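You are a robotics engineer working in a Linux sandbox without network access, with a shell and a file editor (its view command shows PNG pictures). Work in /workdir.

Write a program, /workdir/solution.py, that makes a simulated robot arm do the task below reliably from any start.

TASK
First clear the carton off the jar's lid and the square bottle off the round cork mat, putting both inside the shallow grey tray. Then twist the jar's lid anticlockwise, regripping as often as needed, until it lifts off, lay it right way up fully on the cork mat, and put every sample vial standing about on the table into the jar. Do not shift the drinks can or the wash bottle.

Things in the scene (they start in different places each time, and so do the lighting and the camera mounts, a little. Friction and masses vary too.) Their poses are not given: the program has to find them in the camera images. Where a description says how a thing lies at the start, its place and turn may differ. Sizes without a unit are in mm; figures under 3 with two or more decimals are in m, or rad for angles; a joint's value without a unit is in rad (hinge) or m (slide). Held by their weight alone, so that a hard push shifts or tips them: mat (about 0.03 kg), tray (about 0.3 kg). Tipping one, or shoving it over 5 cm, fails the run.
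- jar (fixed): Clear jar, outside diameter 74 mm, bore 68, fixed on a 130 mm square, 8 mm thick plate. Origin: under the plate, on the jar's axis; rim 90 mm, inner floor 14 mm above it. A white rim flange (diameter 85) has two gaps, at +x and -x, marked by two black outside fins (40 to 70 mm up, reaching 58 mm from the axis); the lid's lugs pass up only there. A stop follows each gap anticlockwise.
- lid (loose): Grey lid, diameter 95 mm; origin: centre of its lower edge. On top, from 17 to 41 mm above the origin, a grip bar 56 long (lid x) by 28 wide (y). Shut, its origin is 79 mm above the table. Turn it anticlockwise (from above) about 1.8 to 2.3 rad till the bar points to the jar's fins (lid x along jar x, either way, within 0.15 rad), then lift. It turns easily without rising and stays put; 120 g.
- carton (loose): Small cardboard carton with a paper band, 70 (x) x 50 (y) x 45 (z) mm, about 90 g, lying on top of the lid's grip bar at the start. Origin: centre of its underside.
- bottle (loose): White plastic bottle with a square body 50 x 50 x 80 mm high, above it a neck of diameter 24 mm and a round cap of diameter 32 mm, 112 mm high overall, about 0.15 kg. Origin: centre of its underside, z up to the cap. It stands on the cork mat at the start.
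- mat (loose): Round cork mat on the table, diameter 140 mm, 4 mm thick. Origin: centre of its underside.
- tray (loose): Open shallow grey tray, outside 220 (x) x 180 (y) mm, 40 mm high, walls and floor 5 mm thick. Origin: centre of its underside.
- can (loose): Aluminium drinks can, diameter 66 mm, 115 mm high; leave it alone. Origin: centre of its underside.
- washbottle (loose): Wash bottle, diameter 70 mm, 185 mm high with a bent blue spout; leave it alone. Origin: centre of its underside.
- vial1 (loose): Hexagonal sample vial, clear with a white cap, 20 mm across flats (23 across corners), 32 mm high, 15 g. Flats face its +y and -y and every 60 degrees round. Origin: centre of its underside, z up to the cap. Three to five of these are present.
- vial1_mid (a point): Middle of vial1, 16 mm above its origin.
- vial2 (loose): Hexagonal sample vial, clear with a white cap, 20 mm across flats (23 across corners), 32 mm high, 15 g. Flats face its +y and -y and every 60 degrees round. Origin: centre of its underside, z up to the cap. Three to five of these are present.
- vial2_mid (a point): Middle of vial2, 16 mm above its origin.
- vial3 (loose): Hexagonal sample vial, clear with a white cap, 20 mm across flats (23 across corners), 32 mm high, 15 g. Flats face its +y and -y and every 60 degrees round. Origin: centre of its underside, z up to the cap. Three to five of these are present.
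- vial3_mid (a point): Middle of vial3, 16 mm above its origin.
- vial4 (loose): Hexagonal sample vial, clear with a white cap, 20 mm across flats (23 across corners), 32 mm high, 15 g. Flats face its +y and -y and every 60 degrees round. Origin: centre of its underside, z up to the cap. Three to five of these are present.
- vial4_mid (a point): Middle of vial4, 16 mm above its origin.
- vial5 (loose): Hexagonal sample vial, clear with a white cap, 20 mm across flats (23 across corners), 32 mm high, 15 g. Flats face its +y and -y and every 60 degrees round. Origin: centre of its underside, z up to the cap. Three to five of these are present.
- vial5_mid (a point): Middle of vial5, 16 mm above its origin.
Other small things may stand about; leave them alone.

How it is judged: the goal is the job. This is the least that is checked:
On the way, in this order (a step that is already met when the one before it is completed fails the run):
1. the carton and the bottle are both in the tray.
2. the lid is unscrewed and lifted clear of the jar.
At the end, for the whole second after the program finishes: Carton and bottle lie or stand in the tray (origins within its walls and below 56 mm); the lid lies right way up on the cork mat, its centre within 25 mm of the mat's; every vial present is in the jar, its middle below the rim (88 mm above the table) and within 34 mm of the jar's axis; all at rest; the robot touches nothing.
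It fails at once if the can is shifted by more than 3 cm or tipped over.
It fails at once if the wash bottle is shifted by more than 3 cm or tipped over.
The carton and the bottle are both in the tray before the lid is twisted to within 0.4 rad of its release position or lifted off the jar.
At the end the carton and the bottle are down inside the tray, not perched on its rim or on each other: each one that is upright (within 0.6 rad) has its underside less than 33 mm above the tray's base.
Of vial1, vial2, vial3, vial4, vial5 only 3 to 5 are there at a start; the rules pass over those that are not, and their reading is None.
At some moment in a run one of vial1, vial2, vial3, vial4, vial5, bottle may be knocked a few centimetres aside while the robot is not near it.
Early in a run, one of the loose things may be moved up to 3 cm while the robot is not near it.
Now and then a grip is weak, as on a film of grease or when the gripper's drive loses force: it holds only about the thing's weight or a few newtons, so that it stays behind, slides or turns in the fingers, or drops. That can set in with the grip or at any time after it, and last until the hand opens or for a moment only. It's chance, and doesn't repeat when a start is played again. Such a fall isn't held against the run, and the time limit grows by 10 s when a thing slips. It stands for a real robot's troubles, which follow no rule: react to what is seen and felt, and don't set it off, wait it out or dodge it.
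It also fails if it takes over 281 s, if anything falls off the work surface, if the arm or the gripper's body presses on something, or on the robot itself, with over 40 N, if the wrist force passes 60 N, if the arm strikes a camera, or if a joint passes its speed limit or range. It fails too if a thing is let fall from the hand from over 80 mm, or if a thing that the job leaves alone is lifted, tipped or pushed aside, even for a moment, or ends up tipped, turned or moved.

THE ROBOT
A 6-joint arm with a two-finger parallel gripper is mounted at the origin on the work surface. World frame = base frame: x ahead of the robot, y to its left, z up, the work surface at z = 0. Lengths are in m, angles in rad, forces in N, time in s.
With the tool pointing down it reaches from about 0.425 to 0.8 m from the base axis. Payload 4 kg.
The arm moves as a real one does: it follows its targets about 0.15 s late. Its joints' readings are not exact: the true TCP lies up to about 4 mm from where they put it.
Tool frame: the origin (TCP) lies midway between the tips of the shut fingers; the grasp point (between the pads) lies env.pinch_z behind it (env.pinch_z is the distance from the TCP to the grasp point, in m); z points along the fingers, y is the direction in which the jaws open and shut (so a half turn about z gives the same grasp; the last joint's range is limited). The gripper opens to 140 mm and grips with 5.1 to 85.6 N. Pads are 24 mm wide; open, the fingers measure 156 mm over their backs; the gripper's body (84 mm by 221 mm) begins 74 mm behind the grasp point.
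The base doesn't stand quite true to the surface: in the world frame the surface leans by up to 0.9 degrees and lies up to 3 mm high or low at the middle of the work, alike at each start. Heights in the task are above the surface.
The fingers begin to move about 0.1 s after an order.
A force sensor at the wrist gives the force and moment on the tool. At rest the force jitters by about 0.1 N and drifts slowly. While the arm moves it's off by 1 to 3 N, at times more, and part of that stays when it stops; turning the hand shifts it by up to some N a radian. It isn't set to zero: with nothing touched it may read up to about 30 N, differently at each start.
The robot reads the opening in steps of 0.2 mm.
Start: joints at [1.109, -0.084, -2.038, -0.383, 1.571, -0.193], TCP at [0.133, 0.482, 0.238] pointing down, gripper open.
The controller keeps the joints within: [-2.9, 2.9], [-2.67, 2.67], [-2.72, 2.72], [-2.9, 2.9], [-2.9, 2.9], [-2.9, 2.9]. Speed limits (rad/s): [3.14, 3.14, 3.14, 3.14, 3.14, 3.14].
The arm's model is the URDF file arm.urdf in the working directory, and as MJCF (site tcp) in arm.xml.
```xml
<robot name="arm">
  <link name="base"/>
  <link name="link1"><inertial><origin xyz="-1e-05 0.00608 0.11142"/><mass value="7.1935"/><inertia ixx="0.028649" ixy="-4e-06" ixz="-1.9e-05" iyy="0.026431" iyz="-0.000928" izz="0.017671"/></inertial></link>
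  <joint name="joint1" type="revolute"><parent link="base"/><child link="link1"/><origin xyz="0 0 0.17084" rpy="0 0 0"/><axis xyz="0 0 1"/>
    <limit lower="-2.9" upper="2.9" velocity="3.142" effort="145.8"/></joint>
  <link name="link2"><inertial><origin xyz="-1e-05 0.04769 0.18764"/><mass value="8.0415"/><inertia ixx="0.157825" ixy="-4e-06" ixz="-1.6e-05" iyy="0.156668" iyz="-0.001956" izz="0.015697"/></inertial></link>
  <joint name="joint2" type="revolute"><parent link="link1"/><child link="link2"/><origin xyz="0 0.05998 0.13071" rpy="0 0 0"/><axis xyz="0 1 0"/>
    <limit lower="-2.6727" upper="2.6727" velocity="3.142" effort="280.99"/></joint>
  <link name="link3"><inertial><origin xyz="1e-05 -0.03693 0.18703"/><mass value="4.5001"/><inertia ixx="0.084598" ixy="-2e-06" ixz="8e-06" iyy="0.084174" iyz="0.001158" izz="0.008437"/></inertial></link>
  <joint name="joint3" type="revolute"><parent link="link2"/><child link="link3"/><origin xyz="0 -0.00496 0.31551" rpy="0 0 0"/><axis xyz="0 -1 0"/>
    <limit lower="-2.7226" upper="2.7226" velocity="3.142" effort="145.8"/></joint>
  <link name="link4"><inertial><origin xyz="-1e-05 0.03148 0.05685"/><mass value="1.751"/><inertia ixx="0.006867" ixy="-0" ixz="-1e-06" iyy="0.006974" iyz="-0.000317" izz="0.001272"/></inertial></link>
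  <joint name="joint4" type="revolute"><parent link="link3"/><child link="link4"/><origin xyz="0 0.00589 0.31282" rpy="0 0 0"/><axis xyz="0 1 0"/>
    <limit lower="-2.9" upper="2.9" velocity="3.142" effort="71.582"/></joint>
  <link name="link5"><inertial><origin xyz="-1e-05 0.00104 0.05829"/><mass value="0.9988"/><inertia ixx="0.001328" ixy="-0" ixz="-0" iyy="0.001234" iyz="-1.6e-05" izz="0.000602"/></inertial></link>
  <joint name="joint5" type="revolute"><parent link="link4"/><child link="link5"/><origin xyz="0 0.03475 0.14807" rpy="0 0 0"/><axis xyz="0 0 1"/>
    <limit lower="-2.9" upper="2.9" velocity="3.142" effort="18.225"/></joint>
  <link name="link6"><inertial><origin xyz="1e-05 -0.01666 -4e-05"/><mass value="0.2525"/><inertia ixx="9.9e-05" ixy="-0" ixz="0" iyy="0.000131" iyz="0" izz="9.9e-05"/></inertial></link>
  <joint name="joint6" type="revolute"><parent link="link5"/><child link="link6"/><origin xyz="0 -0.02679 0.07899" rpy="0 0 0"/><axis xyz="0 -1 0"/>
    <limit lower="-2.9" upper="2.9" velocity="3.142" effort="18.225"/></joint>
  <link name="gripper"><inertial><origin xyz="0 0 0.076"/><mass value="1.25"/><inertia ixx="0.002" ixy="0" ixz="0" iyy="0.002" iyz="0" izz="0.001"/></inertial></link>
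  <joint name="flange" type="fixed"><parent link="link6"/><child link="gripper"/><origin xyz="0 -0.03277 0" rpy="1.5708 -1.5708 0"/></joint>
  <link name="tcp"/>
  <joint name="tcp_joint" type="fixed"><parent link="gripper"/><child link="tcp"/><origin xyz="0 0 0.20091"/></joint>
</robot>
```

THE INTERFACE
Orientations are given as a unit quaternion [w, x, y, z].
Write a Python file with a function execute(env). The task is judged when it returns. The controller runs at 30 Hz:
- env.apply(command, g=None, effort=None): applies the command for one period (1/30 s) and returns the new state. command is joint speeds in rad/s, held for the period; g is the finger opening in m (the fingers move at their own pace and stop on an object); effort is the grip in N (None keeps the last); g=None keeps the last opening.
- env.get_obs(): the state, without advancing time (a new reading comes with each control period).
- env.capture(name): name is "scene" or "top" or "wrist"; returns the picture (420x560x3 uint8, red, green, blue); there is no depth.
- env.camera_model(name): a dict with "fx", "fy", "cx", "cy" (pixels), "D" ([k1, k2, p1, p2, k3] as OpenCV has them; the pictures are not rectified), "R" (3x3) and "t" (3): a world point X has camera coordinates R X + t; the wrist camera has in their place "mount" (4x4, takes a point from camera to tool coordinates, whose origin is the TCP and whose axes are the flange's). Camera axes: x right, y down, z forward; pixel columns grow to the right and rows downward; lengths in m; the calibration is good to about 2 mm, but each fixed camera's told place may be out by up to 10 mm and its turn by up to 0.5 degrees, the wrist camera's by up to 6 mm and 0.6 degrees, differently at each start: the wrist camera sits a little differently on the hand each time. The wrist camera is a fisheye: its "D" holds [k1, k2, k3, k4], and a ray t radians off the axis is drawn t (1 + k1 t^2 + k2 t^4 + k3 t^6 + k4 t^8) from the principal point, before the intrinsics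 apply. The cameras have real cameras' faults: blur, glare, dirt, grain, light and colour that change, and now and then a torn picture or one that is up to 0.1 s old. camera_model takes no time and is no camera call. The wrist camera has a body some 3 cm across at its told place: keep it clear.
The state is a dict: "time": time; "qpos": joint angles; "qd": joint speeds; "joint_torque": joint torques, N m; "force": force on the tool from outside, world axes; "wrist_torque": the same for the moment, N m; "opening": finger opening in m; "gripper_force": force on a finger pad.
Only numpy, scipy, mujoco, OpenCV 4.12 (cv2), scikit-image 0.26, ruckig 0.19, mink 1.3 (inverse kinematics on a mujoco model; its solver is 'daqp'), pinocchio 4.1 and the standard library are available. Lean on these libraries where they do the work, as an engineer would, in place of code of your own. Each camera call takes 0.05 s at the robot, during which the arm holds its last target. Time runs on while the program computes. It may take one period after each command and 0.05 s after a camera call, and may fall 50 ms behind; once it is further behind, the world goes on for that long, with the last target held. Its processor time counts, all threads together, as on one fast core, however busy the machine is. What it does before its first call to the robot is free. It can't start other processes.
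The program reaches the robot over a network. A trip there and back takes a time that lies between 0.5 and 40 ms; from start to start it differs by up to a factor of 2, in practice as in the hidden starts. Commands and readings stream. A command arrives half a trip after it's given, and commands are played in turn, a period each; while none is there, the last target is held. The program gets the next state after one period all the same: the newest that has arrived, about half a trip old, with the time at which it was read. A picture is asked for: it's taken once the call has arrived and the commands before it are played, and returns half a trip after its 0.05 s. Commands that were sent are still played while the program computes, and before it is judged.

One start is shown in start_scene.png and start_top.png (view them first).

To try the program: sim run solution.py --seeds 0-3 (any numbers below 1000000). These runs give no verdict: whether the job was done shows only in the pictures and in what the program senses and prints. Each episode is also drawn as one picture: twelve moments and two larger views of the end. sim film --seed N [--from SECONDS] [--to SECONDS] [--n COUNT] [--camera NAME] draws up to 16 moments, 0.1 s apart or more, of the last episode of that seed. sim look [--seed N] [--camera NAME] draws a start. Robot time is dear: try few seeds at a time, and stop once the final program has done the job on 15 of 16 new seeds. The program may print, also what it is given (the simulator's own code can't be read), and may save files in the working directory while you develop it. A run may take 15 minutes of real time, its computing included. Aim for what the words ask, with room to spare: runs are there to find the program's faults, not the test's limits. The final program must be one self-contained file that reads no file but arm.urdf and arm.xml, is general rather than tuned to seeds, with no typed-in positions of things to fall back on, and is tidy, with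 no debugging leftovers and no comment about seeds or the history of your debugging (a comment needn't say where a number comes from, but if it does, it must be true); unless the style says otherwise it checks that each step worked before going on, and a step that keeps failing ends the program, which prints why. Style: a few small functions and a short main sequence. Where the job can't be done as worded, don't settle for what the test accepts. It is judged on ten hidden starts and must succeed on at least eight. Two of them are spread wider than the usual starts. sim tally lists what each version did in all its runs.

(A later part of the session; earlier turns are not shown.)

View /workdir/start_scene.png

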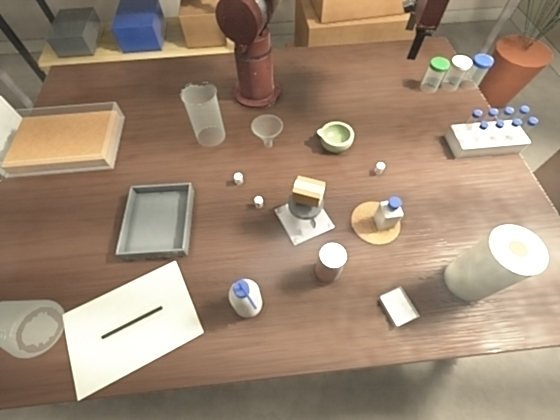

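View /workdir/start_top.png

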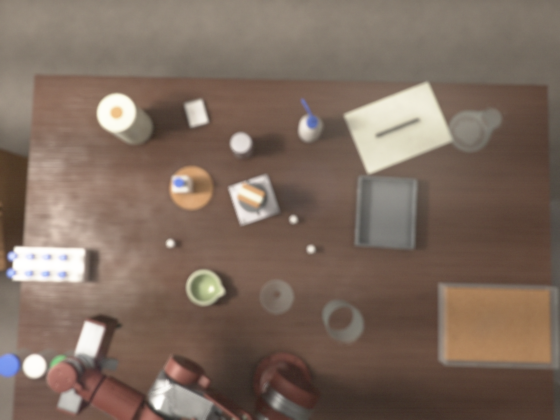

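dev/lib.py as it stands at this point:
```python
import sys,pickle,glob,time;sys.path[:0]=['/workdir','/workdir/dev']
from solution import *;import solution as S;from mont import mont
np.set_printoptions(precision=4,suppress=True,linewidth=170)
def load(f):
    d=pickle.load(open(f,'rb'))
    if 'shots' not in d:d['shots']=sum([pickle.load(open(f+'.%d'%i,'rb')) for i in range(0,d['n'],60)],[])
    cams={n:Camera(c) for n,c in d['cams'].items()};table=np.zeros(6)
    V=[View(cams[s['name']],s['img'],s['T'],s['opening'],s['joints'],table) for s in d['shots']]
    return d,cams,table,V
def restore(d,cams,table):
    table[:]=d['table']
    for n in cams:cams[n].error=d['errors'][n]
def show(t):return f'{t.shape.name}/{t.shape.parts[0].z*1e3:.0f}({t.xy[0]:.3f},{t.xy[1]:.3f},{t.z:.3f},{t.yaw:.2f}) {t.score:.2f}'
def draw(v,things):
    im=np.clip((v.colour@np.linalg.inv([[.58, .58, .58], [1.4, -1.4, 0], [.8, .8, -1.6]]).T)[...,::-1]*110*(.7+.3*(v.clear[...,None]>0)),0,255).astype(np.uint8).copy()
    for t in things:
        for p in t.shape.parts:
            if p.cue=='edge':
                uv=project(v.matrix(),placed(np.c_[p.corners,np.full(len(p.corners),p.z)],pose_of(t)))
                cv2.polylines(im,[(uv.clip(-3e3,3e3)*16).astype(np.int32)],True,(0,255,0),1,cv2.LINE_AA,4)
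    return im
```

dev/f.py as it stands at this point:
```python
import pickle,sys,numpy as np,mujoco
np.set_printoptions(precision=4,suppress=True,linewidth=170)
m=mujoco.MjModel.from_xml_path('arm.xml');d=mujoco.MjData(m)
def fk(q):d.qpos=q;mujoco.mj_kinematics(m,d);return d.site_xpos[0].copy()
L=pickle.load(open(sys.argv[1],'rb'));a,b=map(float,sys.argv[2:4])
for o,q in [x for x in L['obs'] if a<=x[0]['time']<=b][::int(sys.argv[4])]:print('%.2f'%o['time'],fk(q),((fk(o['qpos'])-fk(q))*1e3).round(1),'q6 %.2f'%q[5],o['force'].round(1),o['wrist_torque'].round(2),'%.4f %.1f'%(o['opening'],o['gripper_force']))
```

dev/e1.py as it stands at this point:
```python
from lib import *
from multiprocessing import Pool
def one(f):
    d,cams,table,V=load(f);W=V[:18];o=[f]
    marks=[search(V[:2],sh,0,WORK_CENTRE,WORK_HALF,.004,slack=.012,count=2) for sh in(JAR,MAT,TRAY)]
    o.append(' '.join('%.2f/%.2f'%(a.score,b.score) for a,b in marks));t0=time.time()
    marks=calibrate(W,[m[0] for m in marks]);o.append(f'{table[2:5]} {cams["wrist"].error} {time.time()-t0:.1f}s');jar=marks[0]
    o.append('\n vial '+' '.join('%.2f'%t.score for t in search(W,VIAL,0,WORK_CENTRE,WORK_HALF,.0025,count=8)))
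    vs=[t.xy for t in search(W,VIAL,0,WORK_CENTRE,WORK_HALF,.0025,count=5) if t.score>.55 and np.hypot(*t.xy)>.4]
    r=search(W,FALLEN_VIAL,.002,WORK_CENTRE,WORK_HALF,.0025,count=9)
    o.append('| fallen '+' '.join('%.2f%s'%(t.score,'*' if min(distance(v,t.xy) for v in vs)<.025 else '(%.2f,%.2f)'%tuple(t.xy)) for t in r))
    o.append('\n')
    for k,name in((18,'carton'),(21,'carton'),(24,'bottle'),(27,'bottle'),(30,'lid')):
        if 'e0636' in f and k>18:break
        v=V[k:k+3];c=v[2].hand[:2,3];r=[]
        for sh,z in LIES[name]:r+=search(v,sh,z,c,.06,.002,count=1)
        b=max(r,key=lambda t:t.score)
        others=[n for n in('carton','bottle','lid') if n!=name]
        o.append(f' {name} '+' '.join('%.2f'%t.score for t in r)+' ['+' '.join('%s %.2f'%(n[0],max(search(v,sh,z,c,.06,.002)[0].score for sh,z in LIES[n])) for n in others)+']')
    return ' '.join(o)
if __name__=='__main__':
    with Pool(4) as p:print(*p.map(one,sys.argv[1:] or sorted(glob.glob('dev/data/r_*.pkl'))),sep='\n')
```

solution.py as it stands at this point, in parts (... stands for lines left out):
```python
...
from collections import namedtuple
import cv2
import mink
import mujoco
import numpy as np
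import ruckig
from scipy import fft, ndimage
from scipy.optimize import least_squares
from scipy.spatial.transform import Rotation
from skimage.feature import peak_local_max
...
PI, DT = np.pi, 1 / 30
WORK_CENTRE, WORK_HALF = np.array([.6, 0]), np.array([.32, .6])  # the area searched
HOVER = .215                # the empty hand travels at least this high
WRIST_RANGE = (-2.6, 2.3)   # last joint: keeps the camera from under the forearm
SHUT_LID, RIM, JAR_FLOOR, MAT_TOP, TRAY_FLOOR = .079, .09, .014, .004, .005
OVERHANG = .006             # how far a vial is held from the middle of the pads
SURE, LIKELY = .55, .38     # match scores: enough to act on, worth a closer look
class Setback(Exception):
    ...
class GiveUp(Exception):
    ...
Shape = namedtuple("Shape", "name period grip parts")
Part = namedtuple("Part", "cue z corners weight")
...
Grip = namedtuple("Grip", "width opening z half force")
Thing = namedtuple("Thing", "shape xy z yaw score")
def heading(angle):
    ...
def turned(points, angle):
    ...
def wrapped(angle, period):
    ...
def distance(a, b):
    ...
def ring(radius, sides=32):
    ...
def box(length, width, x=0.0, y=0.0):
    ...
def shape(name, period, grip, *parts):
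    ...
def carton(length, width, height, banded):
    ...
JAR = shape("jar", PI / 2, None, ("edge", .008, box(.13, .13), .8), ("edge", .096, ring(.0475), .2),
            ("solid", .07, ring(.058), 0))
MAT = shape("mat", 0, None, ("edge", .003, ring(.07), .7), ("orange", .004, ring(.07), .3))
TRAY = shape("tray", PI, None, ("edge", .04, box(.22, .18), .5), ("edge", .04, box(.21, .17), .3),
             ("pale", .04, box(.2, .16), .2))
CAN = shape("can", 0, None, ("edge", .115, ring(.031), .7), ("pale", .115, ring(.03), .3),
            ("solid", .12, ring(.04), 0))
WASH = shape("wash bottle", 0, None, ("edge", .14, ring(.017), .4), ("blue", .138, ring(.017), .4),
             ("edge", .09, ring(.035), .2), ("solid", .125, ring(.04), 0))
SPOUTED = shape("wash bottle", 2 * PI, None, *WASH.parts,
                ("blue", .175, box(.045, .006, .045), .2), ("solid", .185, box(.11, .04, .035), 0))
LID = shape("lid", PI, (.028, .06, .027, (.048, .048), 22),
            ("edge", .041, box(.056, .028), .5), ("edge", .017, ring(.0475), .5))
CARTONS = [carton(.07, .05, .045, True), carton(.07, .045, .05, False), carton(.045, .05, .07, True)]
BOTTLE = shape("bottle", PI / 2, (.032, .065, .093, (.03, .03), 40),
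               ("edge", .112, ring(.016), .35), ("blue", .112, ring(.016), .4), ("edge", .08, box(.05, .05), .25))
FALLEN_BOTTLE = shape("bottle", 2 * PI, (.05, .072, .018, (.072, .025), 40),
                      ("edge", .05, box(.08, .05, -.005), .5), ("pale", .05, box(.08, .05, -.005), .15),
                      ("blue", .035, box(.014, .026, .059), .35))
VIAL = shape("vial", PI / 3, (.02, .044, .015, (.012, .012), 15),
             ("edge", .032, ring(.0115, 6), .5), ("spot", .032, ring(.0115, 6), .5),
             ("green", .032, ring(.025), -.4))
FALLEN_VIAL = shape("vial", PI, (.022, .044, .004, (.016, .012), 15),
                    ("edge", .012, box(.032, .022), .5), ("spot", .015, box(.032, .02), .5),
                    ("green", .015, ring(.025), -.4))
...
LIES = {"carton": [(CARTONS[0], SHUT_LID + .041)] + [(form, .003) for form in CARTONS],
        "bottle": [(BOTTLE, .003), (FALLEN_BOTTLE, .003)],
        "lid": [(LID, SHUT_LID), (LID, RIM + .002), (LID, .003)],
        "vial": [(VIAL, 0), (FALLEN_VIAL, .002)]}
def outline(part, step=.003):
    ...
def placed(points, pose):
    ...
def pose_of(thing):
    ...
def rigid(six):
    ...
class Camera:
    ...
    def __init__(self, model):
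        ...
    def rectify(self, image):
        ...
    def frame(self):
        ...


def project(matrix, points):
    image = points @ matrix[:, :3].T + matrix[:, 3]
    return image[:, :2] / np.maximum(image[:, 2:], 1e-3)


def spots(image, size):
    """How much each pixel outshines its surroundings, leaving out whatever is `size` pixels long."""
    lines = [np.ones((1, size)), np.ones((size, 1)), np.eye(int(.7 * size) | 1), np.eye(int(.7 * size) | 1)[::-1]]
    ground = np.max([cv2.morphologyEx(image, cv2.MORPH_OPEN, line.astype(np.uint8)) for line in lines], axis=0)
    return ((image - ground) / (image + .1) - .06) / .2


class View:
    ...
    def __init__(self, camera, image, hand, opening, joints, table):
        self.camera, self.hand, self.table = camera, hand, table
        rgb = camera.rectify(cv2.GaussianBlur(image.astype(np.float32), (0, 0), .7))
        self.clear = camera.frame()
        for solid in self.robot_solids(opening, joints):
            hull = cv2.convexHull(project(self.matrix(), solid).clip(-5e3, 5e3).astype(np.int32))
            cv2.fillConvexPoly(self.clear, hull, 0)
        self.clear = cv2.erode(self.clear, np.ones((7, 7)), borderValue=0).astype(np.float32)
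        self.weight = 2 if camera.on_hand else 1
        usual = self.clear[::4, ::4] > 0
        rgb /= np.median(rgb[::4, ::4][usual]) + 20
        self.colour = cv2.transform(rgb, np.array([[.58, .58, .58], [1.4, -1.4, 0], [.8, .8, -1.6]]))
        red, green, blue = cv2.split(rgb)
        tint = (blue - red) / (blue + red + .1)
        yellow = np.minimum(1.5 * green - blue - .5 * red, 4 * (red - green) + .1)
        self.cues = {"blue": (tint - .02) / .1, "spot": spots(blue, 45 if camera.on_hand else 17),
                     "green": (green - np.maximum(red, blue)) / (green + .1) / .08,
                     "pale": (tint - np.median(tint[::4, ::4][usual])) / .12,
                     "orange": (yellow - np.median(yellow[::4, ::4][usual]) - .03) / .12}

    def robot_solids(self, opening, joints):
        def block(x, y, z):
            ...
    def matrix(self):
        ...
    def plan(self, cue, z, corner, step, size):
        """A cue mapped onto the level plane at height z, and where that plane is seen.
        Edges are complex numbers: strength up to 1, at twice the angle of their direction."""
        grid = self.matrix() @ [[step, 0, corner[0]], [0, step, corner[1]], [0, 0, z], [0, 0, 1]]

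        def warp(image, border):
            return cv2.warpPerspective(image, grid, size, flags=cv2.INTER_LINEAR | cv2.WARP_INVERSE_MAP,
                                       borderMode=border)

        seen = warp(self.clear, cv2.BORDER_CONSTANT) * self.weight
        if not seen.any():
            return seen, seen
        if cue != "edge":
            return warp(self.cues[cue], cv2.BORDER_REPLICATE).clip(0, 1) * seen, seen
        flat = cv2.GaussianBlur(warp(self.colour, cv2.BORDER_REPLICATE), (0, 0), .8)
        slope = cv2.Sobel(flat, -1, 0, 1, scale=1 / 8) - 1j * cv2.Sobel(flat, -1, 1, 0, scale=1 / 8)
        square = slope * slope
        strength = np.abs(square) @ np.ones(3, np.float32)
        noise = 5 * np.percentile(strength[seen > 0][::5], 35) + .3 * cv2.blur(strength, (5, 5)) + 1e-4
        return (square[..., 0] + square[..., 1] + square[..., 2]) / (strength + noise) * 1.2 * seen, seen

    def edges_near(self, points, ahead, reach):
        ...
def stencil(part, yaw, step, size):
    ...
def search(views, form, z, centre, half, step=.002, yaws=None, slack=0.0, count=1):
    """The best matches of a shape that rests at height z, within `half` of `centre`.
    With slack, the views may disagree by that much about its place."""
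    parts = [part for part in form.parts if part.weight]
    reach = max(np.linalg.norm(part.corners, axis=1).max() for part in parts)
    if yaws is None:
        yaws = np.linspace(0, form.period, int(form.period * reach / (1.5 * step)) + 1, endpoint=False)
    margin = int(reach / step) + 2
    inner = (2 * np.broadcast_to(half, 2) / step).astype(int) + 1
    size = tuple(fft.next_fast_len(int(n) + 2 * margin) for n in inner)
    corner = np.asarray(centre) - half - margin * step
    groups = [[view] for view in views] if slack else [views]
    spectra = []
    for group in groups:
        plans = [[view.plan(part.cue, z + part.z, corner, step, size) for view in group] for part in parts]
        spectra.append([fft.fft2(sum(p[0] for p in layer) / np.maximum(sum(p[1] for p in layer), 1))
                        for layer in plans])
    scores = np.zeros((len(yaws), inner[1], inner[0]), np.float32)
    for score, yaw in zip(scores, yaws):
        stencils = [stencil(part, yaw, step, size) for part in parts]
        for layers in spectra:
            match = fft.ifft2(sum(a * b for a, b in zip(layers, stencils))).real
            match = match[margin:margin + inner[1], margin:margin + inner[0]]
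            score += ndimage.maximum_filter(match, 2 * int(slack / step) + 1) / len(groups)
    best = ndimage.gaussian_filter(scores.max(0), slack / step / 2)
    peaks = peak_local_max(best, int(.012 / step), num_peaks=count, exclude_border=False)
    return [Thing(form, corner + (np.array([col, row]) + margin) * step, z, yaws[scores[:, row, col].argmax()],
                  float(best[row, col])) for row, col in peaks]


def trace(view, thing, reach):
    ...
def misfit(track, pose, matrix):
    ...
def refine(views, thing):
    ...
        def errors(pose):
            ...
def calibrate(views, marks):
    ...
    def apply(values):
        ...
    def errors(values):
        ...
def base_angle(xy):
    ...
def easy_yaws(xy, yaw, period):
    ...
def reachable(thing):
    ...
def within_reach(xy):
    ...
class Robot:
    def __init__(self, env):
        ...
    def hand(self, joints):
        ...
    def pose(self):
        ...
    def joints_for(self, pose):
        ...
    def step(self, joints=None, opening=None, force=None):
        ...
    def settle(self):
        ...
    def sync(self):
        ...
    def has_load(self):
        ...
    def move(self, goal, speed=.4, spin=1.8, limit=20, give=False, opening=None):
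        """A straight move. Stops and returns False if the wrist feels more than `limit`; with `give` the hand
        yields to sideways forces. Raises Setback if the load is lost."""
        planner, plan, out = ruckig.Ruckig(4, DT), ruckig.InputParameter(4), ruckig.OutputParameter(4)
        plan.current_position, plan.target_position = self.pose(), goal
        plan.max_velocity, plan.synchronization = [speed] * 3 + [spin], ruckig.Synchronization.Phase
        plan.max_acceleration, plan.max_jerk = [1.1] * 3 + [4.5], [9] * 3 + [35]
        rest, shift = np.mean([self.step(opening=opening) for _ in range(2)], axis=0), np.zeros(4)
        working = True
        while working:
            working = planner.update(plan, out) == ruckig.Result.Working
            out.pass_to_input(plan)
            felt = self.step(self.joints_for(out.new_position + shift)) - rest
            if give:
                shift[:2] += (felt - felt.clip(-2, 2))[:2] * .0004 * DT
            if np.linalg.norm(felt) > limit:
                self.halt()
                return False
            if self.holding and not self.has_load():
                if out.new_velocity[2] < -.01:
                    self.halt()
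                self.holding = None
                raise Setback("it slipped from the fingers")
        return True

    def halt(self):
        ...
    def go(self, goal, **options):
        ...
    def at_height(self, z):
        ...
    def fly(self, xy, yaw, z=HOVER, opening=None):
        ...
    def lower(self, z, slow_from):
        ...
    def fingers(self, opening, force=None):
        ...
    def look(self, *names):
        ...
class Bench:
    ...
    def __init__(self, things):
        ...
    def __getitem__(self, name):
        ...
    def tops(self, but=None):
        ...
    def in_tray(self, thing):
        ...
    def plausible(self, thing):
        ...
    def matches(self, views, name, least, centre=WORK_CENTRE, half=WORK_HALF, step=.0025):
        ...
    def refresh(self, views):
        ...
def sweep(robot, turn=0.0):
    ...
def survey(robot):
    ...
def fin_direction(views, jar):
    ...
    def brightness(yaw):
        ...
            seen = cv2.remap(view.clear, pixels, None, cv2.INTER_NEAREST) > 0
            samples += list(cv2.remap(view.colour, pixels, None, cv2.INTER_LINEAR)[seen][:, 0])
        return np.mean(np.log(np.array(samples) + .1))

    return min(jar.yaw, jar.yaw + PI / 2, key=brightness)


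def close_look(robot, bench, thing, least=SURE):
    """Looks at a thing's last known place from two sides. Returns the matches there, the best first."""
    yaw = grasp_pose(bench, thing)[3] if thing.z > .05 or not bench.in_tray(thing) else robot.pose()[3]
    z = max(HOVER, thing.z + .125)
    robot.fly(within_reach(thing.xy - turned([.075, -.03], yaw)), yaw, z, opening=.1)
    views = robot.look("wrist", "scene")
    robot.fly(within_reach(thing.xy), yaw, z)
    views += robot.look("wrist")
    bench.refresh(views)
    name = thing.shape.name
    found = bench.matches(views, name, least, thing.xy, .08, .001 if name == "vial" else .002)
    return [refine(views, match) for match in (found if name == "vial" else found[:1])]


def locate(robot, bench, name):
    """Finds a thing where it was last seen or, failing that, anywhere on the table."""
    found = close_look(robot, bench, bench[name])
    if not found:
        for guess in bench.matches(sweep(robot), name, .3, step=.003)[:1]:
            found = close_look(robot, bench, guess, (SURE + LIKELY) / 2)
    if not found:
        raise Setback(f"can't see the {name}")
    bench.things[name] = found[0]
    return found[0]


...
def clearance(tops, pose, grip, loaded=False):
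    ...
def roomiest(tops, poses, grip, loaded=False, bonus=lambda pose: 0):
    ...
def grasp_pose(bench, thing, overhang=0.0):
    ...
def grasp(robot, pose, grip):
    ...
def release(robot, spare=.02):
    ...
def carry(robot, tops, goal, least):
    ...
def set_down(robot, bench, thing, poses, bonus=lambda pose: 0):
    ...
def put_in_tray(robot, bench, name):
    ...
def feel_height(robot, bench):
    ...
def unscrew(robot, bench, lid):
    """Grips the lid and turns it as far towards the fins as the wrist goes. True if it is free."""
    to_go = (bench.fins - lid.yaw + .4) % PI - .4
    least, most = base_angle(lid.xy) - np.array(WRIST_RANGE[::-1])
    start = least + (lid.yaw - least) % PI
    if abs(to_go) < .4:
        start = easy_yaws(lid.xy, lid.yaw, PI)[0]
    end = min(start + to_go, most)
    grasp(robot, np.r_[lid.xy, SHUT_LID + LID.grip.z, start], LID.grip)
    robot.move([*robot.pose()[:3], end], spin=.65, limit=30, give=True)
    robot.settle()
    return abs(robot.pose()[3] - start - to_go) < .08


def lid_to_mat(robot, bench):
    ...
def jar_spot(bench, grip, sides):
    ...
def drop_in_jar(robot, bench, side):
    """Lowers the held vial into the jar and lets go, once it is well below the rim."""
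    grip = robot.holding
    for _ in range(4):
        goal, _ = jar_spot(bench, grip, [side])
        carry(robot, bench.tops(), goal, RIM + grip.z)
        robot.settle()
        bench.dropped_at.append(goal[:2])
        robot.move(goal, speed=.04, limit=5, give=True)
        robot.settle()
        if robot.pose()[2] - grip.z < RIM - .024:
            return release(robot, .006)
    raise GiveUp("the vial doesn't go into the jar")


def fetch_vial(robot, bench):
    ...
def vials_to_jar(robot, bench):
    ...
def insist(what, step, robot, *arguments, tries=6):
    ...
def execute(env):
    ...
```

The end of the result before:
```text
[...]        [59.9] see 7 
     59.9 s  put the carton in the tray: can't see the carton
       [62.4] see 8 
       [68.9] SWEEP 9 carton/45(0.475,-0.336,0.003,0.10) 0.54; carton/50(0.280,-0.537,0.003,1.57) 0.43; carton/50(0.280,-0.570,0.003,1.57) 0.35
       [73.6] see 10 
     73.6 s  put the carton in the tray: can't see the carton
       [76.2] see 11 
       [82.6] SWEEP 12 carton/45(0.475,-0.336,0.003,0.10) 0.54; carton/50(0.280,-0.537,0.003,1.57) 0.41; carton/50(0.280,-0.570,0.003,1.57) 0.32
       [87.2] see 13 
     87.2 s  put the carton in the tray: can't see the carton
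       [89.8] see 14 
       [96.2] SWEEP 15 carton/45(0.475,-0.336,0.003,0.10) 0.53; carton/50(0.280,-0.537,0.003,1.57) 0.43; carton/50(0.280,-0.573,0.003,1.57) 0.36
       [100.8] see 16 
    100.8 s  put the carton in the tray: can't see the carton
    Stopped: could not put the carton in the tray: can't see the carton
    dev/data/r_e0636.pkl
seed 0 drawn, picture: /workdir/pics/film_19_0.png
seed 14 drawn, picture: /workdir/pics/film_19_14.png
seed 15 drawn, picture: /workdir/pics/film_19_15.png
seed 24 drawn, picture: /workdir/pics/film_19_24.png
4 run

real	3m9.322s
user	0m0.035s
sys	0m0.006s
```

```bash
cd /workdir; python - <<'E'
import sys;sys.path.insert(0,'dev');from lib import *
ims=[]
for f in('3605b','e0636'):
    d,cams,table,V=load(f'dev/data/r_{f}.pkl');restore(d,cams,table);L=d['looks'][2]
    for i in L['views']:
        r=search([V[i]],CARTONS[0],.003,L['centre'],.08);print([show(t) for t in r]);ims.append(draw(V[i],r))
    print([show(t) for t in search([V[i] for i in L['views']],CARTONS[0],.003,L['centre'],.08,count=3)])
mont(ims,3,'dev/a.png')
d=pickle.load(open('dev/data/r_7e460.pkl','rb'));F=np.array([o['force'] for o,q in d['obs']]);t=np.array([o['time'] for o,q in d['obs']]);n=np.linalg.norm(F-np.median(F,0),axis=1);print(t[n>14],n[n>14].round())
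E
python dev/f.py dev/data/r_7e460.pkl 65.2 69.2 3
```

View /workdir/dev/a.png

```text
['carton/45(0.410,-0.290,0.003,0.14) 0.36']
['carton/45(0.408,-0.226,0.003,0.14) 0.78']
['carton/45(0.412,-0.276,0.003,0.14) 0.37']
['carton/45(0.412,-0.276,0.003,0.14) 0.36', 'carton/45(0.408,-0.226,0.003,0.14) 0.35', 'carton/45(0.414,-0.290,0.003,0.14) 0.33']
['carton/45(0.471,-0.390,0.003,0.14) 0.33']
['carton/45(0.473,-0.336,0.003,0.07) 0.69']
['carton/45(0.475,-0.336,0.003,0.07) 0.37']
['carton/45(0.473,-0.336,0.003,0.07) 0.34', 'carton/45(0.471,-0.388,0.003,0.14) 0.29', 'carton/45(0.455,-0.278,0.003,0.20) 0.27']
[ 30.85    30.8833  30.9167  67.875   67.9083  67.9417  67.975   68.0083  68.0417  68.075   68.1083  68.1417  68.6083  68.6417  68.675   68.7083  78.3083 155.925
 155.9583 155.9917 156.025  156.0583 156.0917 156.125 ] [16. 20. 16. 15. 17. 18. 19. 19. 18. 17. 16. 15. 14. 15. 15. 14. 16. 17. 18. 43. 50. 46. 34. 18.]
65.21 [ 0.5941 -0.0732  0.1095] [ 0.7 -0.1  1.1] q6 -0.76 [-1.7 -1.8  4.3] [ 0.12 -0.1   0.01] 0.0592 0.0
65.31 [ 0.5941 -0.0732  0.1095] [ 0.7 -0.2  1.1] q6 -0.76 [-1.4 -1.8  4.3] [ 0.14 -0.09  0.02] 0.0427 0.0
65.41 [ 0.5941 -0.0732  0.1095] [ 0.6 -0.1  1. ] q6 -0.76 [-1.3 -2.   3.8] [ 0.06 -0.08  0.01] 0.0278 22.0
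65.51 [ 0.5941 -0.0732  0.1095] [ 0.7 -0.1  1. ] q6 -0.76 [-1.6 -1.9  4.1] [ 0.12 -0.06  0.01] 0.0278 22.0
65.61 [ 0.5941 -0.0732  0.1095] [ 0.6 -0.1  1. ] q6 -0.76 [-1.6 -1.9  4.4] [ 0.14 -0.06  0.02] 0.0278 22.0
65.71 [ 0.5941 -0.0732  0.1095] [ 0.7 -0.1  1. ] q6 -0.78 [-1.4 -1.6  4.2] [ 0.14 -0.07  0.  ] 0.0278 22.0
65.81 [ 0.5941 -0.0732  0.1095] [ 0.7 -0.1  1. ] q6 -0.83 [-1.3 -1.8  4.9] [ 0.14 -0.09 -0.01] 0.0278 22.0
65.91 [ 0.5941 -0.0732  0.1095] [ 0.7 -0.1  1. ] q6 -0.89 [-2.  -1.2  4.6] [ 0.16 -0.08 -0.  ] 0.0278 22.0
66.01 [ 0.5941 -0.0732  0.1095] [ 0.7 -0.1  1. ] q6 -0.95 [-1.3 -1.7  4.2] [ 0.12 -0.07 -0.01] 0.0278 22.0
66.11 [ 0.5941 -0.0732  0.1095] [ 0.7 -0.1  1. ] q6 -1.02 [-1.3 -1.8  4.9] [ 0.1  -0.06  0.  ] 0.0278 22.0
66.21 [ 0.5941 -0.0732  0.1095] [ 0.7 -0.2  1. ] q6 -1.08 [-1.5 -1.7  4.2] [ 0.1  -0.01  0.01] 0.0278 22.0
66.31 [ 0.5941 -0.0732  0.1095] [ 0.7 -0.2  1. ] q6 -1.15 [-1.6 -1.5  4.4] [0.07 0.04 0.01] 0.0278 22.0
66.41 [ 0.5941 -0.0732  0.1095] [ 0.7 -0.2  1. ] q6 -1.21 [-2.6 -0.6  4.5] [0.08 0.11 0.02] 0.0278 22.0
66.51 [ 0.5941 -0.0732  0.1095] [ 0.7 -0.2  1. ] q6 -1.28 [-2.6 -2.   4.5] [0.06 0.15 0.01] 0.0278 22.0
66.61 [ 0.5941 -0.0732  0.1095] [ 0.6 -0.2  1. ] q6 -1.34 [-2.2 -2.9  4.7] [0.06 0.17 0.01] 0.0278 22.0
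66.71 [ 0.5941 -0.0732  0.1095] [ 0.7 -0.2  1. ] q6 -1.41 [-3.3 -1.3  5.4] [0.07 0.19 0.02] 0.0278 22.0
66.81 [ 0.5941 -0.0732  0.1095] [ 0.7 -0.2  1. ] q6 -1.47 [-2.9 -1.2  5.3] [ 0.11  0.26 -0.  ] 0.0278 22.0
66.91 [ 0.5941 -0.0732  0.1095] [ 0.7 -0.1  1. ] q6 -1.54 [-2.3 -1.   5.9] [ 0.2   0.33 -0.01] 0.0278 22.0
67.01 [ 0.5941 -0.0732  0.1095] [ 0.7 -0.1  1.1] q6 -1.60 [-3.5 -0.8  7.2] [ 0.18  0.32 -0.01] 0.0278 22.0
67.11 [ 0.5941 -0.0732  0.1095] [ 0.8 -0.1  1.1] q6 -1.67 [-2.7 -1.4  5.5] [0.21 0.22 0.02] 0.0278 22.0
67.21 [ 0.5941 -0.0732  0.1095] [ 0.7 -0.   1.1] q6 -1.73 [-3.8 -0.8  6.1] [ 0.27  0.44 -0.  ] 0.0278 22.0
67.31 [ 0.5941 -0.0732  0.1095] [ 0.7 -0.1  1.1] q6 -1.80 [-4.8 -0.3  7.2] [ 0.25  0.7  -0.01] 0.0278 22.0
67.41 [ 0.5941 -0.0732  0.1095] [ 0.7 -0.3  1.1] q6 -1.86 [-3.4 -0.9  6.3] [ 0.09  0.51 -0.  ] 0.0278 22.0
67.51 [ 0.5941 -0.0732  0.1095] [0.8 0.1 1.1] q6 -1.93 [-3.1  0.   6.2] [ 0.27  0.45 -0.01] 0.0278 22.0
67.61 [ 0.5941 -0.0732  0.1095] [0.9 0.4 1.2] q6 -1.99 [-4.2  1.   7.2] [ 0.57  0.67 -0.04] 0.0278 22.0
67.71 [ 0.594  -0.0732  0.1095] [0.9 0.4 1.2] q6 -2.06 [-6.   2.8  9.7] [ 0.67  1.16 -0.1 ] 0.0278 22.0
67.81 [ 0.5939 -0.0731  0.1095] [0.9 0.5 1.1] q6 -2.12 [-9.1  3.5 13.1] [ 0.91  2.01 -0.21] 0.0278 22.0
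67.91 [ 0.5937 -0.073   0.1095] [1.  0.5 1.1] q6 -2.19 [-11.7   4.1  15.8] [ 1.1   2.55 -0.27] 0.0278 22.0
68.01 [ 0.5934 -0.0728  0.1095] [1.1 0.5 1.1] q6 -2.25 [-12.3   5.   18. ] [ 1.1   2.78 -0.26] 0.0278 22.0
68.11 [ 0.593  -0.0727  0.1095] [1.2 0.2 1.1] q6 -2.32 [-11.    3.5  15.5] [ 0.84  2.45 -0.18] 0.0278 22.0
68.21 [ 0.5928 -0.0726  0.1095] [ 1.3 -0.3  1.1] q6 -2.38 [-8.   1.3 12.2] [ 0.33  1.45 -0.09] 0.0278 22.0
68.31 [ 0.5927 -0.0726  0.1095] [ 1.3 -0.7  1.2] q6 -2.45 [-4.  -1.1  8.8] [ 0.03  0.62 -0.02] 0.0278 22.0
68.41 [ 0.5927 -0.0726  0.1095] [ 1.2 -0.4  1.2] q6 -2.51 [-4.8 -0.4  9.6] [ 0.15  0.72 -0.06] 0.0278 22.0
68.51 [ 0.5927 -0.0726  0.1095] [ 1.3 -0.   1.3] q6 -2.57 [-5.   1.4 10.5] [ 0.49  0.87 -0.11] 0.0278 22.0
68.61 [ 0.5926 -0.0725  0.1095] [1.2 0.2 1.3] q6 -2.60 [-9.3  2.9 14.7] [ 0.79  2.05 -0.19] 0.0278 22.0
68.71 [ 0.5924 -0.0724  0.1095] [1.2 0.2 1.3] q6 -2.60 [-10.1   3.3  14.3] [ 0.82  2.   -0.18] 0.0278 22.0
68.81 [ 0.5924 -0.0724  0.1095] [1.1 0.2 1.3] q6 -2.60 [-8.7  2.8 13.7] [ 0.74  1.64 -0.16] 0.0278 22.0
68.91 [ 0.5924 -0.0724  0.1095] [1.1 0.2 1.3] q6 -2.60 [-8.2  3.  12.9] [ 0.73  1.59 -0.16] 0.0278 22.0
69.01 [ 0.5924 -0.0724  0.1095] [1.1 0.2 1.3] q6 -2.60 [-8.2  2.8 13.2] [ 0.73  1.59 -0.17] 0.0278 22.0
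69.11 [ 0.5924 -0.0724  0.1095] [1.1 0.2 1.3] q6 -2.60 [-8.1  2.6 13.1] [ 0.71  1.6  -0.14] 0.0278 22.0
```

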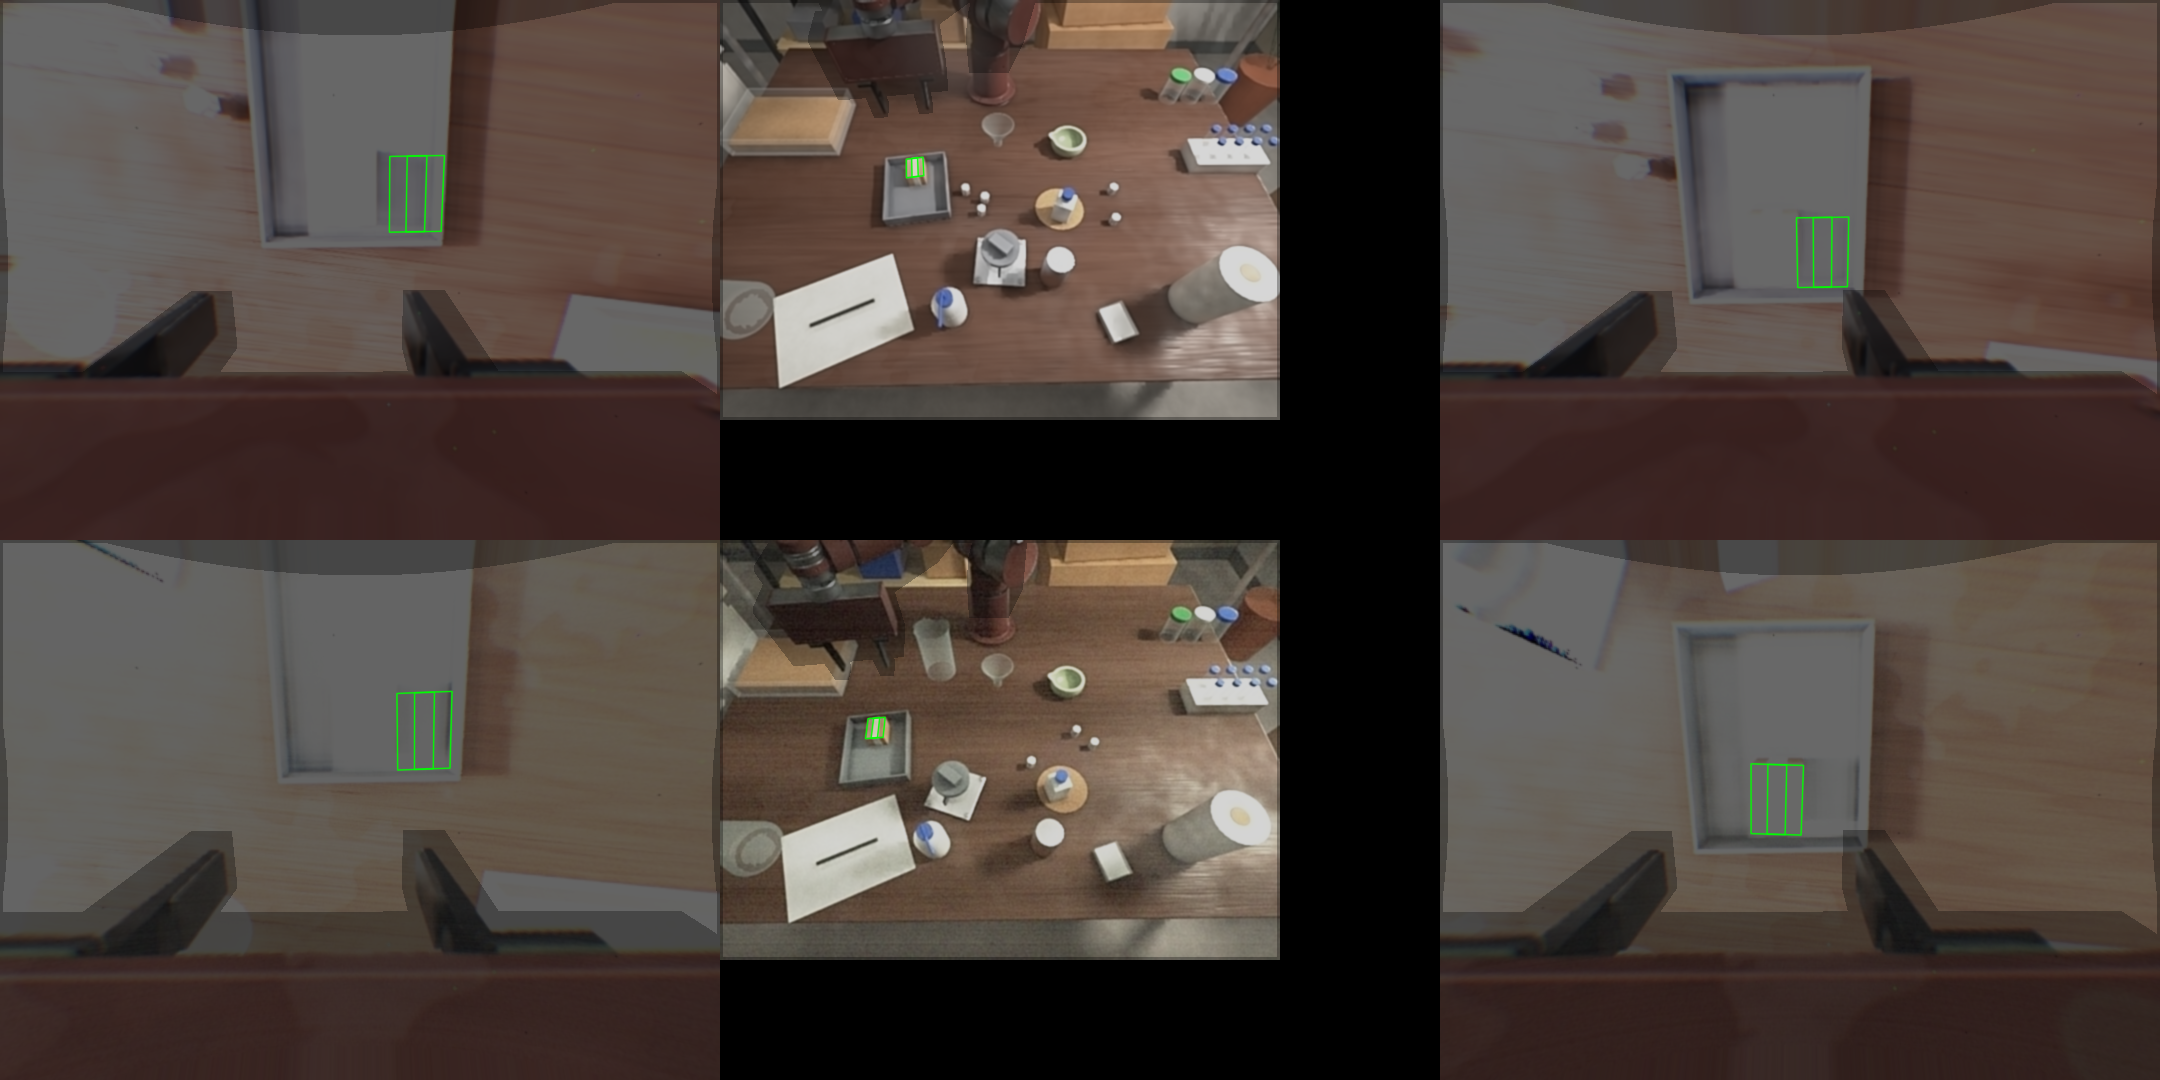

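```bash
cd /workdir; python dev/f.py dev/data/r_7e460.pkl 155.7 156.8 1;python dev/f.py dev/data/r_7e460.pkl 30.7 31.1 1; sim film --seed 15 --from 155 --to 158.5 --n 8 --camera wrist
```

```text
155.72 [ 0.6046 -0.0695  0.0639] [ 0.7 -0.1  7.1] q6 -0.66 [-1.6 -1.   3.7] [ 0.11 -0.1   0.01] 0.0200 15.0
155.76 [ 0.6046 -0.0695  0.0626] [ 0.7 -0.1  7.1] q6 -0.66 [-1.6 -1.7  3.9] [ 0.1  -0.1   0.01] 0.0200 15.0
155.79 [ 0.6046 -0.0695  0.0612] [ 0.7 -0.1  7.1] q6 -0.66 [-1.2 -1.3  3.3] [ 0.11 -0.1   0.01] 0.0200 15.0
155.82 [ 0.6046 -0.0695  0.0599] [ 0.7 -0.1  7.1] q6 -0.66 [-0.6 -1.6  3.4] [ 0.11 -0.1   0.01] 0.0200 15.0
155.86 [ 0.6046 -0.0695  0.0586] [ 0.7 -0.1  7.1] q6 -0.66 [-1.  -2.   2.9] [ 0.11 -0.1  -0.  ] 0.0200 15.0
155.89 [ 0.6047 -0.0695  0.0573] [ 1.7 -0.2  8.3] q6 -0.66 [-2.3 -1.6  6.7] [0.18 0.13 0.  ] 0.0200 15.0
155.93 [ 0.6047 -0.0696  0.0562] [ 2.7 -0.2  9.2] q6 -0.66 [-5.2  1.7 19.9] [0.72 0.86 0.01] 0.0200 15.0
155.96 [ 0.6056 -0.0696  0.0593] [ 2.6 -0.2  6.1] q6 -0.66 [-6.8  0.7 21.4] [ 0.79  1.23 -0.  ] 0.0200 15.9
155.99 [ 0.6065 -0.0697  0.0624] [ 2.2 -0.3  2.7] q6 -0.66 [-23.2   5.1  39.8] [ 1.43  4.29 -0.16] 0.0197 27.8
156.03 [ 0.6074 -0.0697  0.0654] [ 1.4 -0.2 -0.4] q6 -0.66 [-30.5   6.4  44.3] [ 1.65  5.95 -0.27] 0.0197 33.1
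156.06 [ 0.6074 -0.0697  0.0654] [ 1.4 -0.2 -0.4] q6 -0.66 [-28.3   5.7  40.7] [ 1.52  5.43 -0.23] 0.0197 31.5
156.09 [ 0.6074 -0.0697  0.0654] [ 1.3 -0.2 -0.3] q6 -0.66 [-20.8   4.4  31.3] [ 1.29  3.89 -0.15] 0.0197 26.7
156.12 [ 0.6074 -0.0697  0.0654] [ 1.1 -0.2 -0.2] q6 -0.66 [-11.    2.5  19.2] [ 0.86  2.   -0.06] 0.0197 20.6
156.16 [ 0.6074 -0.0697  0.0654] [ 0.9 -0.1 -0.1] q6 -0.66 [-5.3  0.7 12. ] [ 0.53  0.8  -0.01] 0.0197 17.0
156.19 [ 0.6074 -0.0697  0.0654] [ 0.7 -0.2 -0.1] q6 -0.66 [-3.  -0.1  8.6] [ 0.35  0.27 -0.  ] 0.0200 15.4
156.22 [ 0.6074 -0.0697  0.0654] [ 0.6 -0.3 -0.1] q6 -0.66 [-2.3 -1.   7.2] [0.26 0.1  0.02] 0.0200 15.0
156.26 [ 0.6074 -0.0697  0.0654] [ 0.5 -0.3 -0.1] q6 -0.66 [-1.8 -1.2  6.5] [0.24 0.02 0.  ] 0.0200 15.0
156.29 [ 0.6074 -0.0697  0.0654] [ 0.4 -0.3 -0.1] q6 -0.66 [-1.7 -0.9  6.2] [ 0.2  -0.03  0.01] 0.0200 15.0
156.32 [ 0.6074 -0.0697  0.0654] [ 0.3 -0.3 -0.1] q6 -0.66 [-1.4 -1.2  5.9] [ 0.16 -0.05  0.01] 0.0200 15.0
156.36 [ 0.6074 -0.0697  0.0654] [ 0.3 -0.3 -0.1] q6 -0.66 [-1.3 -1.4  5.4] [ 0.16 -0.05  0.01] 0.0200 15.0
156.39 [ 0.6074 -0.0697  0.0654] [ 0.2 -0.3 -0.1] q6 -0.66 [-1.4 -1.4  5.5] [ 0.14 -0.08 -0.  ] 0.0200 15.0
156.43 [ 0.6074 -0.0697  0.0654] [ 0.2 -0.3 -0. ] q6 -0.66 [-1.3 -1.7  4.9] [ 0.13 -0.1   0.01] 0.0200 15.0
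156.46 [ 0.6074 -0.0697  0.0654] [ 0.2 -0.3 -0. ] q6 -0.66 [-1.1 -1.6  4.8] [ 0.1  -0.11  0.02] 0.0200 15.0
156.49 [ 0.6074 -0.0697  0.0654] [ 0.1 -0.3 -0. ] q6 -0.66 [-1.3 -1.4  4.4] [ 0.09 -0.11  0.01] 0.0200 15.0
156.53 [ 0.6074 -0.0697  0.0654] [ 0.1 -0.3 -0. ] q6 -0.66 [-1.3 -1.5  4.3] [ 0.1  -0.09  0.01] 0.0200 15.0
156.56 [ 0.6074 -0.0697  0.0654] [ 0.1 -0.3  0. ] q6 -0.66 [-1.1 -1.4  3.9] [ 0.09 -0.08  0.  ] 0.0200 15.0
156.59 [ 0.6074 -0.0697  0.0654] [ 0.1 -0.2  0. ] q6 -0.66 [-1.3 -1.3  3.8] [ 0.1  -0.07  0.  ] 0.0200 15.0
156.62 [ 0.6074 -0.0697  0.0654] [ 0.1 -0.2  0.1] q6 -0.66 [-1.4 -1.3  3.6] [ 0.12 -0.09  0.01] 0.0200 15.0
156.66 [ 0.6074 -0.0697  0.0654] [ 0.2 -0.2  0.2] q6 -0.66 [-1.4 -1.3  3.5] [ 0.1  -0.07  0.  ] 0.0200 15.0
156.69 [ 0.6074 -0.0697  0.0654] [ 0.3 -0.2  0.3] q6 -0.66 [-1.  -1.6  3.6] [ 0.1  -0.08  0.  ] 0.0200 15.0
156.72 [ 0.6074 -0.0697  0.0654] [ 0.3 -0.3  0.4] q6 -0.66 [-1.1 -1.4  3.5] [ 0.09 -0.09  0.01] 0.0200 15.0
156.76 [ 0.6074 -0.0697  0.0654] [ 0.4 -0.3  0.5] q6 -0.66 [-1.3 -1.3  3.6] [ 0.09 -0.09  0.  ] 0.0200 15.0
156.79 [ 0.6074 -0.0697  0.0654] [ 0.5 -0.2  0.6] q6 -0.66 [-1.2 -1.4  3.3] [ 0.1  -0.07  0.01] 0.0200 15.0
30.72 [ 0.4005 -0.3092  0.0289] [ 0.3 -0.3  4.3] q6 -0.88 [-1.5 -1.7  3.5] [ 0.08 -0.15 -0.03] 0.0497 30.0
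30.75 [ 0.4005 -0.3092  0.028 ] [ 0.2 -0.2  4.3] q6 -0.88 [-1.7 -2.1  3.1] [ 0.08 -0.14 -0.01] 0.0497 30.0
30.78 [ 0.4005 -0.3092  0.0272] [ 0.2 -0.3  4.4] q6 -0.88 [-7.6  1.5 15.2] [1.04 0.77 0.07] 0.0497 30.0
30.82 [ 0.4006 -0.3093  0.0287] [ 0.8 -0.7  3. ] q6 -0.88 [-4.7 -0.2 11.5] [0.75 0.31 0.05] 0.0497 30.0
30.85 [ 0.4007 -0.3094  0.0301] [ 1.4 -1.2  1.5] q6 -0.88 [-5.9  1.9 19.2] [1.35 0.76 0.05] 0.0497 30.0
30.88 [ 0.4008 -0.3095  0.0316] [ 1.7 -1.4  0. ] q6 -0.88 [-6.9  2.8 22.7] [1.7  1.02 0.07] 0.0497 30.0
30.92 [ 0.4008 -0.3095  0.0316] [ 1.8 -1.5  0.1] q6 -0.88 [-5.8  1.9 19.2] [1.41 0.77 0.05] 0.0497 30.0
30.95 [ 0.4008 -0.3095  0.0316] [ 1.7 -1.5  0.1] q6 -0.88 [-2.1 -1.4 12.7] [ 0.41 -0.06 -0.  ] 0.0497 30.0
30.98 [ 0.4008 -0.3095  0.0316] [ 1.5 -1.4  0.1] q6 -0.88 [-0.1 -2.9  6.2] [-0.04 -0.46 -0.02] 0.0497 30.0
31.02 [ 0.4008 -0.3095  0.0316] [ 1.2 -1.1  0.1] q6 -0.88 [-1.4 -2.3  5.4] [ 0.   -0.32 -0.04] 0.0497 30.0
31.05 [ 0.4008 -0.3095  0.0316] [ 1.  -0.9  0.1] q6 -0.88 [-1.3 -1.9  4.8] [-0.01 -0.23 -0.02] 0.0497 30.0
31.08 [ 0.4008 -0.3095  0.0316] [ 0.9 -0.7  0.2] q6 -0.88 [-1.1 -1.8  3.9] [ 0.04 -0.22 -0.01] 0.0497 30.0
picture: /workdir/pics/part_0_15.png
```

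```bash
cd /workdir; export OMP_NUM_THREADS=1 OPENBLAS_NUM_THREADS=1; python - <<'E'
s=open('solution.py').read()
def R(a,b):
    global s
    assert s.count(a)==1,(s.count(a),a);s=s.replace(a,b)
R('''        self.weight = 2 if camera.on_hand else 1
        usual = self.clear[::4, ::4] > 0
''','''        usual = self.clear[::4, ::4] > 0
        self.weight = self.clear * (2 * exposure(rgb, usual) if camera.on_hand else 1)
''')
R('''def spots(''','''def exposure(rgb, usual):
    """1 where a picture is well exposed, falling nearly to 0 where it is washed out."""
    white = np.percentile(rgb[::4, ::4][usual], 99, axis=0)
    washed = cv2.inRange(rgb, .88 * white, np.full(3, 256.)).astype(np.float32) / 255
    return (1 - cv2.blur(washed, (41, 41))).clip(.25, 1) ** 2


def spots(''')
R("seen = warp(self.clear, cv2.BORDER_CONSTANT) * self.weight","seen = warp(self.weight, cv2.BORDER_CONSTANT)")
R("np.maximum(sum(p[1] for p in layer), 1))","np.maximum(sum(p[1] for p in layer), .1))")
R('''        working = True
        while working:''','''        trail, working = [self.target], True
        while working:''')
R('''            if give:
''','''            trail.append(self.target)
            if give:
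''')
R('''                self.halt()
                return False''','''                self.back_up(trail)
                return False''')
R('''                    self.halt()
''','''                    self.back_up(trail)
''')
a=s.index("    def halt(");b=s.index("    def go(")
s=s[:a]+'''    def back_up(self, trail):
        """The arm lags its target: takes the target back along its trail to where the arm is."""
        here = self.hand(np.array(self.state["qpos"]))
        joints = min(trail[-12:], key=lambda q: np.linalg.norm((self.hand(q) - here) * [.05, .05, 0, 1]))
        for _ in range(3):
            self.step(joints)
        self.settle()

'''+s[b:]
R('''        robot.settle()
        bench.dropped_at.append(goal[:2])
        robot.move(goal, speed=.04, limit=5, give=True)
        robot.settle()
        if robot.pose()[2] - grip.z < RIM - .024:''','''        bench.dropped_at.append(goal[:2])
        if robot.lower(goal[2], RIM + grip.z + .003) - grip.z < RIM - .024:''')
R('''def close_look(robot, bench, thing, least=SURE):
    """Looks at a thing's last known place from two sides. Returns the matches there, the best first."""''','''def close_look(robot, bench, thing, least=SURE, earlier=()):
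    """Looks at a thing's last known place from two sides, adding to any earlier views that still hold.
    Returns the matches there, the best first."""''')
R('''    views = robot.look("wrist", "scene")
''','''    views = [*earlier, *robot.look("wrist", "scene", "top")]
''')
R('''        for guess in bench.matches(sweep(robot), name, .3, step=.003)[:1]:
            found = close_look(robot, bench, guess, (SURE + LIKELY) / 2)
''','''        views = sweep(robot)
        for guess in bench.matches(views, name, .3, step=.003)[:1]:
            found = close_look(robot, bench, guess, (SURE + LIKELY) / 2, views)
''')
open('solution.py','w').write(s)
E
cat > dev/e3.py <<'E'
from lib import *
from multiprocessing import Pool
def one(f):
    d,cams,table,V=load(f);restore(d,cams,table);W=V[:18];o=[f]
    o.append(' sweep '+' '.join('%.2f'%t.score for t in search(W,VIAL,0,WORK_CENTRE,WORK_HALF,.0025,count=7))+'\n   ')
    for L in d['looks'][:16]:
        if np.ndim(L['half'])==0:
            v=[V[i] for i in L['views']];r=[search(v,sh,z,L['centre'],.08,.001 if L['name']=='vial' else .002)[0].score for sh,z in LIES[L['name']]]
            o.append(L['name'][0]+'%.2f/%.2f'%tuple(sorted(r)[::-1][:2])+('' if L['found'] else 'x'))
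    return ' '.join(o)
if __name__=='__main__':
    with Pool(3) as p:print(*p.map(one,sys.argv[1:] or sorted(glob.glob('dev/data/r_*.pkl'))),sep='\n')
E
python dev/e3.py;python dev/e1.py | grep pkl
```

```text
multiprocessing.pool.RemoteTraceback: 
"""
Traceback (most recent call last):
  File "/workdir/dev/e3.py", line 4, in one
    d,cams,table,V=load(f);restore(d,cams,table);W=V[:18];o=[f]
                   ~~~~^^^
  File "/workdir/dev/lib.py", line 8, in load
    V=[View(cams[s['name']],s['img'],s['T'],s['opening'],s['joints'],table) for s in d['shots']]
       ~~~~^^^^^^^^^^^^^^^^^^^^^^^^^^^^^^^^^^^^^^^^^^^^^^^^^^^^^^^^^^^^^^^^
  File "/workdir/solution.py", line 202, in __init__
    self.weight = self.clear * (2 * exposure(rgb, usual) if camera.on_hand else 1)
                                    ~~~~~~~~^^^^^^^^^^^^
  File "/workdir/solution.py", line 179, in exposure
    washed = cv2.inRange(rgb, .88 * white, np.full(3, 256.)).astype(np.float32) / 255
             ~~~~~~~~~~~^^^^^^^^^^^^^^^^^^^^^^^^^^^^^^^^^^^^
cv2.error: OpenCV(4.12.0) /io/opencv/modules/core/src/arithm.cpp:2092: error: (-215:Assertion failed) lb.type() == ub.type() in function 'inRange'

"""

The above exception was the direct cause of the following exception:

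Traceback (most recent call last):
  File "/workdir/dev/e3.py", line 12, in <module>
    with Pool(3) as p:print(*p.map(one,sys.argv[1:] or sorted(glob.glob('dev/data/r_*.pkl'))),sep='\n')
                             ~~~~~^^^^^^^^^^^^^^^^^^^^^^^^^^^^^^^^^^^^^^^^^^^^^^^^^^^^^^^^^^^
cv2.error: OpenCV(4.12.0) /io/opencv/modules/core/src/arithm.cpp:2092: error: (-215:Assertion failed) lb.type() == ub.type() in function 'inRange'

multiprocessing.pool.RemoteTraceback: 
"""
Traceback (most recent call last):
  File "/workdir/dev/e1.py", line 4, in one
    d,cams,table,V=load(f);W=V[:18];o=[f]
                   ~~~~^^^
  File "/workdir/dev/lib.py", line 8, in load
    V=[View(cams[s['name']],s['img'],s['T'],s['opening'],s['joints'],table) for s in d['shots']]
       ~~~~^^^^^^^^^^^^^^^^^^^^^^^^^^^^^^^^^^^^^^^^^^^^^^^^^^^^^^^^^^^^^^^^
  File "/workdir/solution.py", line 202, in __init__
    self.weight = self.clear * (2 * exposure(rgb, usual) if camera.on_hand else 1)
                                    ~~~~~~~~^^^^^^^^^^^^
  File "/workdir/solution.py", line 179, in exposure
    washed = cv2.inRange(rgb, .88 * white, np.full(3, 256.)).astype(np.float32) / 255
             ~~~~~~~~~~~^^^^^^^^^^^^^^^^^^^^^^^^^^^^^^^^^^^^
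cv2.error: OpenCV(4.12.0) /io/opencv/modules/core/src/arithm.cpp:2092: error: (-215:Assertion failed) lb.type() == ub.type() in function 'inRange'

"""

The above exception was the direct cause of the following exception:

Traceback (most recent call last):
  File "/workdir/dev/e1.py", line 22, in <module>
    with Pool(4) as p:print(*p.map(one,sys.argv[1:] or sorted(glob.glob('dev/data/r_*.pkl'))),sep='\n')
                             ~~~~~^^^^^^^^^^^^^^^^^^^^^^^^^^^^^^^^^^^^^^^^^^^^^^^^^^^^^^^^^^^
cv2.error: OpenCV(4.12.0) /io/opencv/modules/core/src/arithm.cpp:2092: error: (-215:Assertion failed) lb.type() == ub.type() in function 'inRange'
```

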